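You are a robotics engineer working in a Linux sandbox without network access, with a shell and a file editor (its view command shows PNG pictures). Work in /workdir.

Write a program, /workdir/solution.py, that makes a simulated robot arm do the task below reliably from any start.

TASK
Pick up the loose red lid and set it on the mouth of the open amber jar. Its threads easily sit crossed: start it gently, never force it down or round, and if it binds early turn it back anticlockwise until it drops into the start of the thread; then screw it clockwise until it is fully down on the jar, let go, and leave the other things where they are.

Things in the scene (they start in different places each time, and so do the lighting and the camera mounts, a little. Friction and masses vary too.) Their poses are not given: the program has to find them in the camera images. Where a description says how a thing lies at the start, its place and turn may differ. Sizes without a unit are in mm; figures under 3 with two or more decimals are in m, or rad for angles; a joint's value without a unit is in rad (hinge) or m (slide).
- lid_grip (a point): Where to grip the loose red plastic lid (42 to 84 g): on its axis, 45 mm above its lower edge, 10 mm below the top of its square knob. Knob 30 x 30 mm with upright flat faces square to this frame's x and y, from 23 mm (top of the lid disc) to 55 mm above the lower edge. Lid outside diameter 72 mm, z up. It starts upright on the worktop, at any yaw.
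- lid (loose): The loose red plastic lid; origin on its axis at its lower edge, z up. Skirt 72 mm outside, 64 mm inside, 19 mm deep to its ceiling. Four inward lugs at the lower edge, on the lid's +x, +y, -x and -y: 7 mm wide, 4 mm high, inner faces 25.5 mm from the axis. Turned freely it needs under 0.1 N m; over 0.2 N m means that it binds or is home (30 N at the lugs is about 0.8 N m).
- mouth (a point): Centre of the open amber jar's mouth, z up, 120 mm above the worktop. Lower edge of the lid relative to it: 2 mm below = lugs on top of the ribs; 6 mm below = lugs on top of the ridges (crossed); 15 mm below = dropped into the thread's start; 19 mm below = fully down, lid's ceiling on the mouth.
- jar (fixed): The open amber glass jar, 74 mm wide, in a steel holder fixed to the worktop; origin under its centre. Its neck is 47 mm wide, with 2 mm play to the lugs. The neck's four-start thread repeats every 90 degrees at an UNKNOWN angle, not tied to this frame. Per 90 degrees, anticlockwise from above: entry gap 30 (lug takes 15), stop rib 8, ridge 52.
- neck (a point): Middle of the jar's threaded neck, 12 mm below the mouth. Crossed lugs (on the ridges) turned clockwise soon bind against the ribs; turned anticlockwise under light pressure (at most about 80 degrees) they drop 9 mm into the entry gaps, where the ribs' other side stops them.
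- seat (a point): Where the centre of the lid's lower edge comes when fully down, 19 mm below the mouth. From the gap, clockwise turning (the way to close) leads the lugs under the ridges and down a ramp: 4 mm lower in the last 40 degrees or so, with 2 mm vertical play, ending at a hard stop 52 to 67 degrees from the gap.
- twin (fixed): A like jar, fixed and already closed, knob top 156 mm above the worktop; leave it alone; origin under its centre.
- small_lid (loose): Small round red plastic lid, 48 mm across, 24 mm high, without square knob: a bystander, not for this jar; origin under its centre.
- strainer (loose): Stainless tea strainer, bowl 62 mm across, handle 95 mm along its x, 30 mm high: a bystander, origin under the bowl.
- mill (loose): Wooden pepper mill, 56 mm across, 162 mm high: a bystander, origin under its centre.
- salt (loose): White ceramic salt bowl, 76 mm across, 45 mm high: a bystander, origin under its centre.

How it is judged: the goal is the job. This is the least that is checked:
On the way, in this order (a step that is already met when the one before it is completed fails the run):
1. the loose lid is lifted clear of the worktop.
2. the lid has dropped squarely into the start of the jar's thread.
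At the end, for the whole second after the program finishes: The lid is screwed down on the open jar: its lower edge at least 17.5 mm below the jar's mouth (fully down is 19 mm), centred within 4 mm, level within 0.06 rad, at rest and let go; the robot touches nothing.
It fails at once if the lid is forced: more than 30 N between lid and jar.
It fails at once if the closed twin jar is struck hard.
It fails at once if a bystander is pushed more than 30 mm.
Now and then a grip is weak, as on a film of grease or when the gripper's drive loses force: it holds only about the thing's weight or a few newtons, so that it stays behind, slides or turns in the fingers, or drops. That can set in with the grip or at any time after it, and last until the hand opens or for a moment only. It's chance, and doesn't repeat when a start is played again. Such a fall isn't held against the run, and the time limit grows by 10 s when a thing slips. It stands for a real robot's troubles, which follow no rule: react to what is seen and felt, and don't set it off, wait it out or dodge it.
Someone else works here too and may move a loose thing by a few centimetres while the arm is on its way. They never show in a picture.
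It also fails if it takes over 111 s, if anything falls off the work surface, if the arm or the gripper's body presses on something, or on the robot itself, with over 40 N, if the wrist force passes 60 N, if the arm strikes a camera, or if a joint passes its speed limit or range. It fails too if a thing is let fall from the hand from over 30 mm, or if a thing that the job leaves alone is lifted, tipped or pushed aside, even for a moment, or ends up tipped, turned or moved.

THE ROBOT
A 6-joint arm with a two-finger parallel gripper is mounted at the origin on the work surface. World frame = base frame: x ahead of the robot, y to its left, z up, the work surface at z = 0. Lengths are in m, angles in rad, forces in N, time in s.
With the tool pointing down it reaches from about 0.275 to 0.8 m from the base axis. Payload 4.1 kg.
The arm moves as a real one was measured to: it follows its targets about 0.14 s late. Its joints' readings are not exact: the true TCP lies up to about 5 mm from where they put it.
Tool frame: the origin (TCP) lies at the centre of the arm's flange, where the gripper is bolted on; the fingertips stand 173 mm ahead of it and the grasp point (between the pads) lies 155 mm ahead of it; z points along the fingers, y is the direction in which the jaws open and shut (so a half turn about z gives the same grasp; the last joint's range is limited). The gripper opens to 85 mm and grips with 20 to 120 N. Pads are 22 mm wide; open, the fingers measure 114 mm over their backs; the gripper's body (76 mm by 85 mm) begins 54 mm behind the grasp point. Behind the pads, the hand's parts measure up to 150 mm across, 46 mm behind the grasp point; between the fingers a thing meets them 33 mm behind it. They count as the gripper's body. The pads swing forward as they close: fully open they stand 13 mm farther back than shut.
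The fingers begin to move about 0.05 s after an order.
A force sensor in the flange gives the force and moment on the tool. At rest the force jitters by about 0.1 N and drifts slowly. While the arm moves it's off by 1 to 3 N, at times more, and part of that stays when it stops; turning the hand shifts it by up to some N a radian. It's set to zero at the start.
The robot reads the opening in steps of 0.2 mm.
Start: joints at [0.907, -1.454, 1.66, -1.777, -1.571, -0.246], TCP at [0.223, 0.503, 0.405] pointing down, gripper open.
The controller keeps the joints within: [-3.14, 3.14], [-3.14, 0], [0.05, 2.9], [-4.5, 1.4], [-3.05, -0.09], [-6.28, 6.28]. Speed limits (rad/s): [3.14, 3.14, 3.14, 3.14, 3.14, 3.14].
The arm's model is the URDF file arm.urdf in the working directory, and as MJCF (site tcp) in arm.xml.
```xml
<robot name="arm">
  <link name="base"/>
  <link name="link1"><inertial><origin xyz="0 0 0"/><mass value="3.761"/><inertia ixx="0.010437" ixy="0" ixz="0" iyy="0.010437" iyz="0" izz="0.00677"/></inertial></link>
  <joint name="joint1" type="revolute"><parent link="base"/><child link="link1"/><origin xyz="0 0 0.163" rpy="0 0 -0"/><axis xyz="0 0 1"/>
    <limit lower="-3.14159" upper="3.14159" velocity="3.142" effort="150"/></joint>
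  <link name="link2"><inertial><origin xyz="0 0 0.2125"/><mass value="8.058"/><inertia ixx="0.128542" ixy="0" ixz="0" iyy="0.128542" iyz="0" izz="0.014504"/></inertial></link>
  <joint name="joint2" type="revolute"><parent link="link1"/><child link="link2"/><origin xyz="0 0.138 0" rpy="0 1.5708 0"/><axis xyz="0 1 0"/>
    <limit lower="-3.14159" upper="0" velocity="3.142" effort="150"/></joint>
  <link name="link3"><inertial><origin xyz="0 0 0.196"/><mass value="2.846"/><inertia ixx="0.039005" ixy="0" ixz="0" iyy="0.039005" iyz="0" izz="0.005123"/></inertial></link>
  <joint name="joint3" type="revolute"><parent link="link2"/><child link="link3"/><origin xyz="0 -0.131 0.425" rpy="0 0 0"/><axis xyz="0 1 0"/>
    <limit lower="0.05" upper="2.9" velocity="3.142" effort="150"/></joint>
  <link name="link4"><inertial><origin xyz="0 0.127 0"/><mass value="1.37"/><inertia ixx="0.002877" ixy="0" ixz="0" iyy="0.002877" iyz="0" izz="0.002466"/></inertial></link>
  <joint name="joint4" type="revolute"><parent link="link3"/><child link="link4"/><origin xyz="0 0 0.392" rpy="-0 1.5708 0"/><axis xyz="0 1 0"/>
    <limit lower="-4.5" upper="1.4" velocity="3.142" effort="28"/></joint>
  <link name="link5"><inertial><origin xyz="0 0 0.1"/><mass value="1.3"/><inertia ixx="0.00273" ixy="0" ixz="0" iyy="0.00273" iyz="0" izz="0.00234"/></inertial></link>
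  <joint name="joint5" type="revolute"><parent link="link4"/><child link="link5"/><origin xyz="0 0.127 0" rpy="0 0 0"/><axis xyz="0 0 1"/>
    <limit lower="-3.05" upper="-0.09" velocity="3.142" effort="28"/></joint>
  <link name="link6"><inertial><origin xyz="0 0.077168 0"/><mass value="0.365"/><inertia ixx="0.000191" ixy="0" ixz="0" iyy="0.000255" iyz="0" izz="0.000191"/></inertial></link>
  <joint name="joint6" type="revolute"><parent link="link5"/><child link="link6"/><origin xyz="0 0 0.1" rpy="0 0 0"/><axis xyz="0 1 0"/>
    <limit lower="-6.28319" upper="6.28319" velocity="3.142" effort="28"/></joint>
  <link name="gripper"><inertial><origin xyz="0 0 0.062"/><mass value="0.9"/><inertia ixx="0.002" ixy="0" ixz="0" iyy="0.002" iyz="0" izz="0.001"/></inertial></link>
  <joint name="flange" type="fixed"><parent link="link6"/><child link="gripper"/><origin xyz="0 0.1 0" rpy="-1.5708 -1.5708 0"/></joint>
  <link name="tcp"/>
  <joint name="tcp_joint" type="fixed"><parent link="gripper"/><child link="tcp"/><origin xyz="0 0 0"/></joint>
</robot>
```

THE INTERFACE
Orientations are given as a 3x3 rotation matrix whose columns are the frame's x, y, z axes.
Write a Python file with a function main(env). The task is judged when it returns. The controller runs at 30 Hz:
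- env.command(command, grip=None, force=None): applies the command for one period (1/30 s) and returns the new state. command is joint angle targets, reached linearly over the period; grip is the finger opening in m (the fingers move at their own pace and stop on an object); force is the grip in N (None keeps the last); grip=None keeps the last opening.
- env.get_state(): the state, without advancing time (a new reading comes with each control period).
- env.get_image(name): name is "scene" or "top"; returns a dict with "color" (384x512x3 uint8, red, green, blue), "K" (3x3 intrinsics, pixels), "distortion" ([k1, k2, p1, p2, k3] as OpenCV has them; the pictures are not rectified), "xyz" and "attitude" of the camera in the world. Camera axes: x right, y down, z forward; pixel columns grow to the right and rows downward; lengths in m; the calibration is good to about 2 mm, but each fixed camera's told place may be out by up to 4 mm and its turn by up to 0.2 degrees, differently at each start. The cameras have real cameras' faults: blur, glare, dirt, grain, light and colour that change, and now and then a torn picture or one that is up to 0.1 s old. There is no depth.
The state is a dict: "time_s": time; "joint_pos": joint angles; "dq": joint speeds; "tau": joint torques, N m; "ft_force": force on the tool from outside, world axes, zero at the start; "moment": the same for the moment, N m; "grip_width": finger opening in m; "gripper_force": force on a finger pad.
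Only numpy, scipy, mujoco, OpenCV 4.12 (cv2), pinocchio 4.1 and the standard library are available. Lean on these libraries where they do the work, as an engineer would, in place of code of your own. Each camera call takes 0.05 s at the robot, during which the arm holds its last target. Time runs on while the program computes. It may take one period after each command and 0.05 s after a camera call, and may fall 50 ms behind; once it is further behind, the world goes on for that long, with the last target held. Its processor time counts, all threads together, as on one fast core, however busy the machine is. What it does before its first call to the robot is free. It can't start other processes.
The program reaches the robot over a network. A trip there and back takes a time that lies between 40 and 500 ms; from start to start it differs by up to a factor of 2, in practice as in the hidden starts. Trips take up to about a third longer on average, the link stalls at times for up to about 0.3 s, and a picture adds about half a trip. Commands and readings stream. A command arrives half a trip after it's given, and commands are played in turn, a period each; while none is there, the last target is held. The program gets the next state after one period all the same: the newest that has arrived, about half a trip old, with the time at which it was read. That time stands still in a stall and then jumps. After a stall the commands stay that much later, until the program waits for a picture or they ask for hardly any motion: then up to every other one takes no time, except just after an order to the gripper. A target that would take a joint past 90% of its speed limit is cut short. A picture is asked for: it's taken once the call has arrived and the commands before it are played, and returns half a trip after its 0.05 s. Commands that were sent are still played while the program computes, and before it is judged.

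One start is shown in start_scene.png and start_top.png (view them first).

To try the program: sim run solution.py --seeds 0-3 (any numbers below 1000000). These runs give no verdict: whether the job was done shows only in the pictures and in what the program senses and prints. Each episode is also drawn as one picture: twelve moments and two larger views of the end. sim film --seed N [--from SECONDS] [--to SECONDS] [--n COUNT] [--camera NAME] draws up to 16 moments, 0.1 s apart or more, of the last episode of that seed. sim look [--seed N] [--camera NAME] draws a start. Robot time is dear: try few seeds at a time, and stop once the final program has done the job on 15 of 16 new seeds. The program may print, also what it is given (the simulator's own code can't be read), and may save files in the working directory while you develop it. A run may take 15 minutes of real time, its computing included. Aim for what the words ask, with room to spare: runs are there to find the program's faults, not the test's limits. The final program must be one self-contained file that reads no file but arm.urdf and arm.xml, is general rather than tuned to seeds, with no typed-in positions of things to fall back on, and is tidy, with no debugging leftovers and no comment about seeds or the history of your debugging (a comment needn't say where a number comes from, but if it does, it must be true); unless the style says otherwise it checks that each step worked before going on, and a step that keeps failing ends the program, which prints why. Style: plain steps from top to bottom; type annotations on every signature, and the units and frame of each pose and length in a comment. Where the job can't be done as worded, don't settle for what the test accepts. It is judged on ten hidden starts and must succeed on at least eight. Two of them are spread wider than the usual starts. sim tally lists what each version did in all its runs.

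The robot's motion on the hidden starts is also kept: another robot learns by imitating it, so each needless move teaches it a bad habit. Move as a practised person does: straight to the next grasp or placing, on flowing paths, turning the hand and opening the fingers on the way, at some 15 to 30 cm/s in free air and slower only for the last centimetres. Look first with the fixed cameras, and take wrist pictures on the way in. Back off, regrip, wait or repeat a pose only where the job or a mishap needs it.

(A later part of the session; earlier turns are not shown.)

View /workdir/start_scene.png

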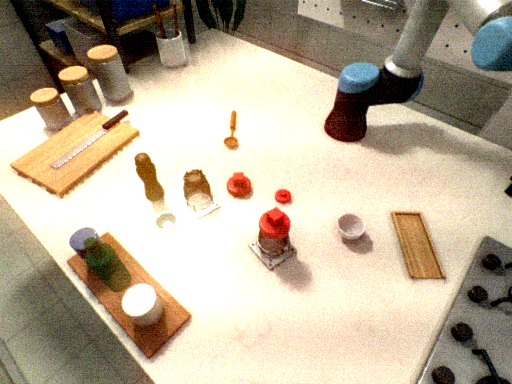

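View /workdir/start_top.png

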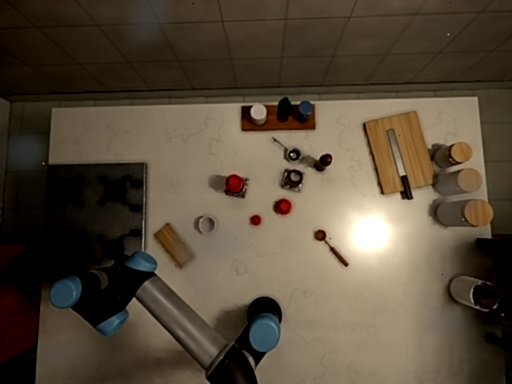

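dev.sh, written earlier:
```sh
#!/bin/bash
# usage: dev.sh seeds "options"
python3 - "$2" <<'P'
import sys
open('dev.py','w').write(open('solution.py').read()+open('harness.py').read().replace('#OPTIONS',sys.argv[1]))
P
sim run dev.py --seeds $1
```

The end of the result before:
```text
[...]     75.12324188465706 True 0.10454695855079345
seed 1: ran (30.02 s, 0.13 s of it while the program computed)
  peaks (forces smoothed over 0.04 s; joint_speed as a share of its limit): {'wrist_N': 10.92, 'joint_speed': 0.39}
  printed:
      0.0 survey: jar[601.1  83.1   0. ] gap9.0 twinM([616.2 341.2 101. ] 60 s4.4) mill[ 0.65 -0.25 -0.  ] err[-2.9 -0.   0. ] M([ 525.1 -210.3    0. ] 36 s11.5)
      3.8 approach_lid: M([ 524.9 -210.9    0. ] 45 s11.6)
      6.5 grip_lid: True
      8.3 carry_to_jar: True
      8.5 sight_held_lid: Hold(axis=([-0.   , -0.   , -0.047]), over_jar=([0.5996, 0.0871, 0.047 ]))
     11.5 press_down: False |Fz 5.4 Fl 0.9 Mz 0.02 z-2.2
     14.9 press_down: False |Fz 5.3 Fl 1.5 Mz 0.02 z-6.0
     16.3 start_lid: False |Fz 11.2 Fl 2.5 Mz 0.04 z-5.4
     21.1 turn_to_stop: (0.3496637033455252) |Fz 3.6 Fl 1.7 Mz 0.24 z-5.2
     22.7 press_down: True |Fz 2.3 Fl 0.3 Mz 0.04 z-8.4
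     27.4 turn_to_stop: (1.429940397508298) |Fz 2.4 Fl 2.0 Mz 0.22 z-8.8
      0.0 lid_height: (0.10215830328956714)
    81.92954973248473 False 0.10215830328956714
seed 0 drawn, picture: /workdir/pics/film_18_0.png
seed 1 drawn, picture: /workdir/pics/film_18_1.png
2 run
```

View /workdir/pics/film_18_1.png

```bash
cd /workdir; ./dev.sh 2-9 PROBE=True; ls data
```

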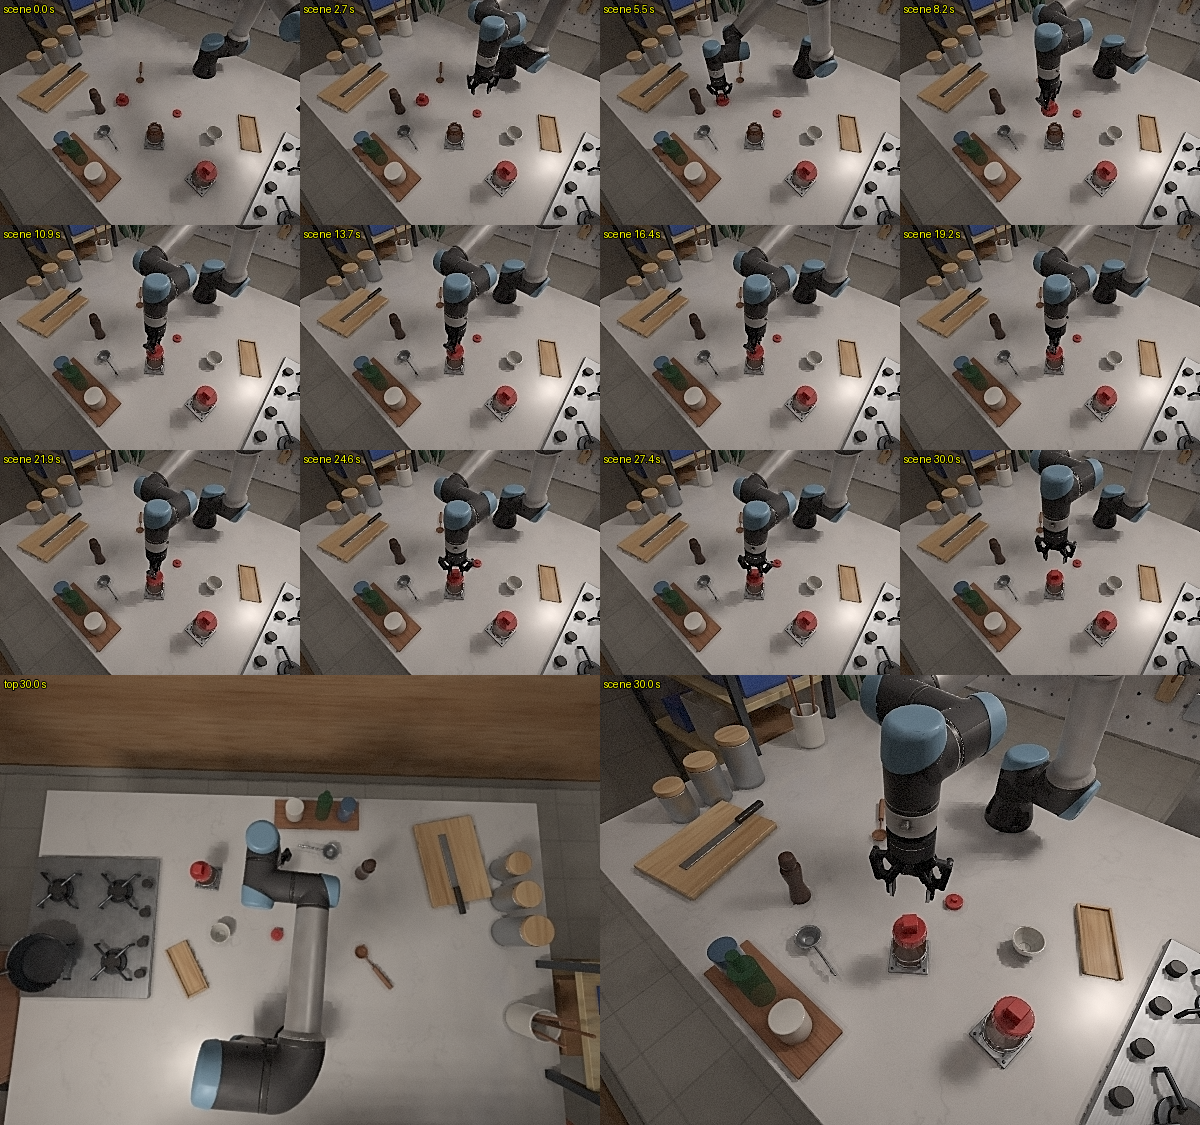

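```text
seed 2: ran (44.34 s, 0.15 s of it while the program computed)
  peaks (forces smoothed over 0.04 s; joint_speed as a share of its limit): {'wrist_N': 5.34, 'joint_speed': 0.39}; upsets: ['lid was moved 19 mm at 3.7 s']
  printed:
      0.0 survey: jar[540.3 292.2   0. ] gap85.5 twinM([574.2 109.  101. ] 60 s4.0) mill[ 0.64 -0.24 -0.  ] err[ 1.  -0.2  0. ] M([ 498.9 -235.4    0. ] 9 s13.1)
      4.1 approach_lid: M([ 515.4 -243.2    0. ] 15 s12.9)
      6.0 grip_lid: True
      8.7 carry_to_jar: True
      8.9 sight_held_lid: Hold(axis=([-0.   , -0.   , -0.047]), over_jar=([0.5456, 0.2982, 0.047 ]))
     14.3 press_down: True |Fz 4.1 Fl 0.6 Mz 0.04 z-8.3
       play 22.6   play 5.0  true-aim [-3.1  1.5]
     35.5 start_lid: True |Fz 6.1 Fl 5.4 Mz 0.05 z-9.2
     41.6 turn_to_stop: (1.2601968531555305) |Fz 3.4 Fl 1.7 Mz 0.23 z-8.7
      0.0 lid_height: (0.10305041462667636)
    72.20396104147946 True 0.10305041462667636
seed 3: ran (33.24 s, 0.13 s of it while the program computed)
  peaks (forces smoothed over 0.04 s; joint_speed as a share of its limit): {'wrist_N': 9.45, 'joint_speed': 0.47}; upsets: ['lid was moved 25 mm at 2.8 s']
  printed:
      0.0 survey: jar[475.4  77.4   0. ] gap78.0 twinM([473.2 270.5 101. ] 60 s3.9) mill[ 0.63 -0.26 -0.  ] err[-1.4 -2.   0. ] M([ 431.7 -150.1    0. ] 21 s14.3)
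      3.6 approach_lid: M([ 418.1 -129.4   -0. ] 27 s13.8)
      5.5 grip_lid: True
      7.0 carry_to_jar: True
      7.2 sight_held_lid: Hold(axis=([-0.   , -0.   , -0.047]), over_jar=([0.4777, 0.0799, 0.047 ]))
     11.5 press_down: False |Fz 5.6 Fl 1.7 Mz 0.02 z-2.2
     17.0 press_down: True |Fz 1.4 Fl 0.1 Mz 0.02 z-8.3
       play 4.2   play 4.3  true-aim [-4.  -2.2]
     25.4 start_lid: True |Fz 9.9 Fl 6.6 Mz 0.04 z-9.0
     30.5 turn_to_stop: (1.2331451419053208) |Fz 2.6 Fl 1.4 Mz 0.27 z-8.9
      0.0 lid_height: (0.10290880681266958)
    70.65401215823587 True 0.10290880681266958
seed 4: ran (28.32 s, 0.12 s of it while the program computed)
  peaks (forces smoothed over 0.04 s; joint_speed as a share of its limit): {'wrist_N': 11.7, 'joint_speed': 0.39}
  printed:
      0.0 survey: jar[612.4 183.8   0. ] gap75.0 twinM([578.  -41.3 101. ] 60 s4.4) mill[ 0.69 -0.28 -0.  ] err[ 0.2 -0.7  0. ] M([ 568.8 -218.8   -0. ] 3 s13.6)
      4.0 approach_lid: M([ 569.  -220.8    0. ] 3 s14.4)
      5.9 grip_lid: True
      8.2 carry_to_jar: True
      8.4 sight_held_lid: Hold(axis=([-0.   , -0.   , -0.047]), over_jar=([0.6183, 0.1869, 0.047 ]))
     11.5 press_down: False |Fz 5.9 Fl 1.8 Mz 0.01 z-2.2
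     14.5 press_down: False |Fz 5.5 Fl 1.5 Mz 0.03 z-3.9
     15.9 start_lid: False |Fz 12.6 Fl 3.5 Mz 0.06 z-3.4
     20.2 turn_to_stop: (0.3330747529092133) |Fz 1.2 Fl 1.4 Mz 0.26 z-3.2
     22.3 press_down: True |Fz 1.4 Fl 0.4 Mz 0.01 z-8.3
     25.7 turn_to_stop: (1.3721563078141077) |Fz 2.1 Fl 1.1 Mz 0.28 z-8.8
      0.0 lid_height: (0.0999118179487105)
    78.61876527000223 False 0.0999118179487105
seed 5: ran (32.21 s, 0.1 s of it while the program computed)
  peaks (forces smoothed over 0.04 s; joint_speed as a share of its limit): {'wrist_N': 8.48, 'joint_speed': 0.39}
  printed:
      0.0 survey: jar[586.1 -19.6   0. ] gap43.5 twinM([659.1 230.  101. ] 60 s4.8) mill[ 0.68 -0.31 -0.  ] err[-1.5 -0.   0. ] M([ 579.3 -292.4   -0. ] 42 s13.1)
      4.4 approach_lid: M([ 579.4 -293.8   -0. ] 51 s12.5)
      6.5 grip_lid: True
      8.5 carry_to_jar: True
      8.7 sight_held_lid: Hold(axis=([-0.   , -0.   , -0.047]), over_jar=([ 0.5885, -0.0132,  0.047 ]))
     12.0 press_down: False |Fz 5.2 Fl 0.9 Mz 0.04 z-2.3
     16.3 press_down: True |Fz 4.8 Fl 2.4 Mz 0.04 z-8.3
       play 4.2   play 4.4  true-aim [-3.  -2.7]
     24.2 start_lid: True |Fz 9.1 Fl 6.0 Mz 0.08 z-9.0
     29.6 turn_to_stop: (1.2282308985968402) |Fz 2.2 Fl 1.0 Mz 0.23 z-8.9
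      0.0 lid_height: (0.10204888975678988)
    70.37244675715952 True 0.10204888975678988
seed 6: ran (26.42 s, 0.12 s of it while the program computed)
  peaks (forces smoothed over 0.04 s; joint_speed as a share of its limit): {'wrist_N': 5.17, 'joint_speed': 0.39}
  printed:
      0.0 survey: jar[525.2 281.5   0. ] gap61.5 twinM([570.1  89.  101. ] 75 s3.7) mill[ 0.62 -0.29 -0.  ] err[-0.6 -0.4 -0. ] M([534.8 -83.4   0. ] 60 s12.5)
      3.5 approach_lid: M([534.4 -84.6   0. ] 51 s12.7)
      5.2 grip_lid: True
      7.5 carry_to_jar: True
      7.7 sight_held_lid: Hold(axis=([-0.   , -0.   , -0.047]), over_jar=([0.5256, 0.2842, 0.047 ]))
     12.4 press_down: True |Fz 4.7 Fl 2.1 Mz 0.03 z-8.4
       play 4.5   play 4.4  true-aim [-3.  -1.2]
     20.6 start_lid: True |Fz 4.7 Fl 5.1 Mz 0.04 z-9.1
     23.8 turn_to_stop: (0.9574418170349855) |Fz 1.9 Fl 0.4 Mz 0.20 z-9.0
      0.0 lid_height: (0.10299099632820839)
    54.85737524544144 True 0.10299099632820839
seed 7: ran (34.54 s, 0.11 s of it while the program computed)
  peaks (forces smoothed over 0.04 s; joint_speed as a share of its limit): {'wrist_N': 8.75, 'joint_speed': 0.39}
  printed:
      0.0 survey: jar[463.   35.3   0. ] gap81.0 twinM([492.  259.1 101. ] 30 s4.5) mill[ 0.66 -0.25 -0.  ] err[-0.7 -1.7  0. ] M([ 412.4 -149.9    0. ] 78 s13.0)
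      3.5 approach_lid: M([ 411.5 -150.5    0. ] 78 s12.7)
      5.2 grip_lid: True
      6.6 carry_to_jar: True
      6.8 sight_held_lid: Hold(axis=([-0.   , -0.   , -0.047]), over_jar=([0.467 , 0.0344, 0.047 ]))
     10.5 press_down: False |Fz 5.4 Fl 1.1 Mz 0.02 z-2.1
     13.5 press_down: False |Fz 5.1 Fl 1.1 Mz 0.02 z-2.2
     18.6 press_down: True |Fz 0.9 Fl 0.1 Mz 0.01 z-8.4
       play 4.4   play 4.2  true-aim [-3.5 -3.5]
     26.2 start_lid: True |Fz 9.6 Fl 6.4 Mz 0.03 z-9.0
     31.9 turn_to_stop: (1.2834170208074442) |Fz 3.7 Fl 2.3 Mz 0.22 z-9.0
      0.0 lid_height: (0.10398253274017878)
    73.53437864752031 True 0.10398253274017878
seed 8: ran (36.05 s, 0.12 s of it while the program computed)
  peaks (forces smoothed over 0.04 s; joint_speed as a share of its limit): {'wrist_N': 6.95, 'joint_speed': 0.39}; upsets: ['lid was moved 16 mm at 3.9 s']
  printed:
      0.0 survey: jar[478.2 227.4  -0. ] gap34.5 twinM([529.9 -37.6 101. ] 60 s2.9) mill[ 0.66 -0.3   0.  ] err[-1.5  0.2  0. ] M([ 521.4 -155.6    0. ] 12 s9.4)
      3.9 approach_lid: M([ 530.7 -140.9    0. ] 9 s7.7)
      6.5 grip_lid: True
      8.9 carry_to_jar: True
      9.1 sight_held_lid: Hold(axis=([-0.   , -0.   , -0.047]), over_jar=([0.4758, 0.2326, 0.047 ]))
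     13.2 press_down: False |Fz 5.5 Fl 1.3 Mz 0.04 z-2.7
     15.7 press_down: False |Fz 5.0 Fl 1.8 Mz 0.04 z-2.6
     20.4 press_down: True |Fz 0.0 Fl 0.1 Mz 0.02 z-8.3
       play 4.3   play 4.3  true-aim [-3.6 -0.2]
     28.8 start_lid: True |Fz 7.1 Fl 6.1 Mz 0.14 z-9.0
     33.3 turn_to_stop: (1.1958432445215468) |Fz 0.9 Fl 0.9 Mz 0.27 z-8.9
      0.0 lid_height: (0.1032798452207523)
    68.51677087031554 True 0.1032798452207523
seed 9: ran (33.13 s, 0.09 s of it while the program computed)
  peaks (forces smoothed over 0.04 s; joint_speed as a share of its limit): {'wrist_N': 9.65, 'joint_speed': 0.39}; upsets: ['lid was moved 22 mm at 3.3 s']
  printed:
      0.0 survey: jar[535.9  -1.7   0. ] gap30.0 twinM([551.8 167.3 101. ] 30 s5.1) mill[ 0.63 -0.24 -0.  ] err[1. 0. 0.] M([ 399.5 -156.6    0. ] 0 s11.7)
      3.6 approach_lid: M([ 380.5 -167.3   -0. ] 78 s12.6)
      5.5 grip_lid: True
      7.0 carry_to_jar: True
      7.2 sight_held_lid: Hold(axis=([-0.   , -0.   , -0.047]), over_jar=([0.5407, 0.0017, 0.047 ]))
     11.2 press_down: False |Fz 5.4 Fl 0.6 Mz 0.03 z-2.5
     14.4 press_down: False |Fz 5.1 Fl 1.9 Mz 0.02 z-3.9
     15.8 start_lid: False |Fz 10.4 Fl 2.6 Mz 0.05 z-3.4
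     22.0 turn_to_stop: (0.3760605607322485) |Fz 3.7 Fl 1.6 Mz 0.21 z-3.1
     24.8 press_down: True |Fz 3.5 Fl 0.9 Mz 0.03 z-8.3
     30.4 turn_to_stop: (1.4386268368591095) |Fz 2.8 Fl 1.6 Mz 0.21 z-8.9
      0.0 lid_height: (0.10206773425586052)
    82.42724604628259 False 0.10206773425586052
seed 2 drawn, picture: /workdir/pics/film_26_2.png
seed 3 drawn, picture: /workdir/pics/film_26_3.png
seed 4 drawn, picture: /workdir/pics/film_26_4.png
seed 5 drawn, picture: /workdir/pics/film_26_5.png
seed 6 drawn, picture: /workdir/pics/film_26_6.png
seed 7 drawn, picture: /workdir/pics/film_26_7.png
seed 8 drawn, picture: /workdir/pics/film_26_8.png
seed 9 drawn, picture: /workdir/pics/film_26_9.png
8 run
cap_1799215184.759_947103.pkl
cap_1799215185.012_522085.pkl
cap_1799215195.688_528473.pkl
cap_1799215196.445_639366.pkl
cap_1799215202.287_507159.pkl
cap_1799215204.057_728515.pkl
cap_1799215213.516_843707.pkl
cap_1799215213.537_935142.pkl
cap_1799215221.927_276138.pkl
cap_1799215224.216_270482.pkl
cap_1799215230.461_530923.pkl
cap_1799215231.177_187596.pkl
exp.pkl
exp3.pkl
run_16390_601_083.pkl
run_16397_561_210.pkl
run_16480_612_183.pkl
run_16484_586_019.pkl
run_16486_475_077.pkl
run_16543_540_292.pkl
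run_16544_525_281.pkl
run_16560_462_035.pkl
run_16563_478_227.pkl
run_16614_535_001.pkl
```

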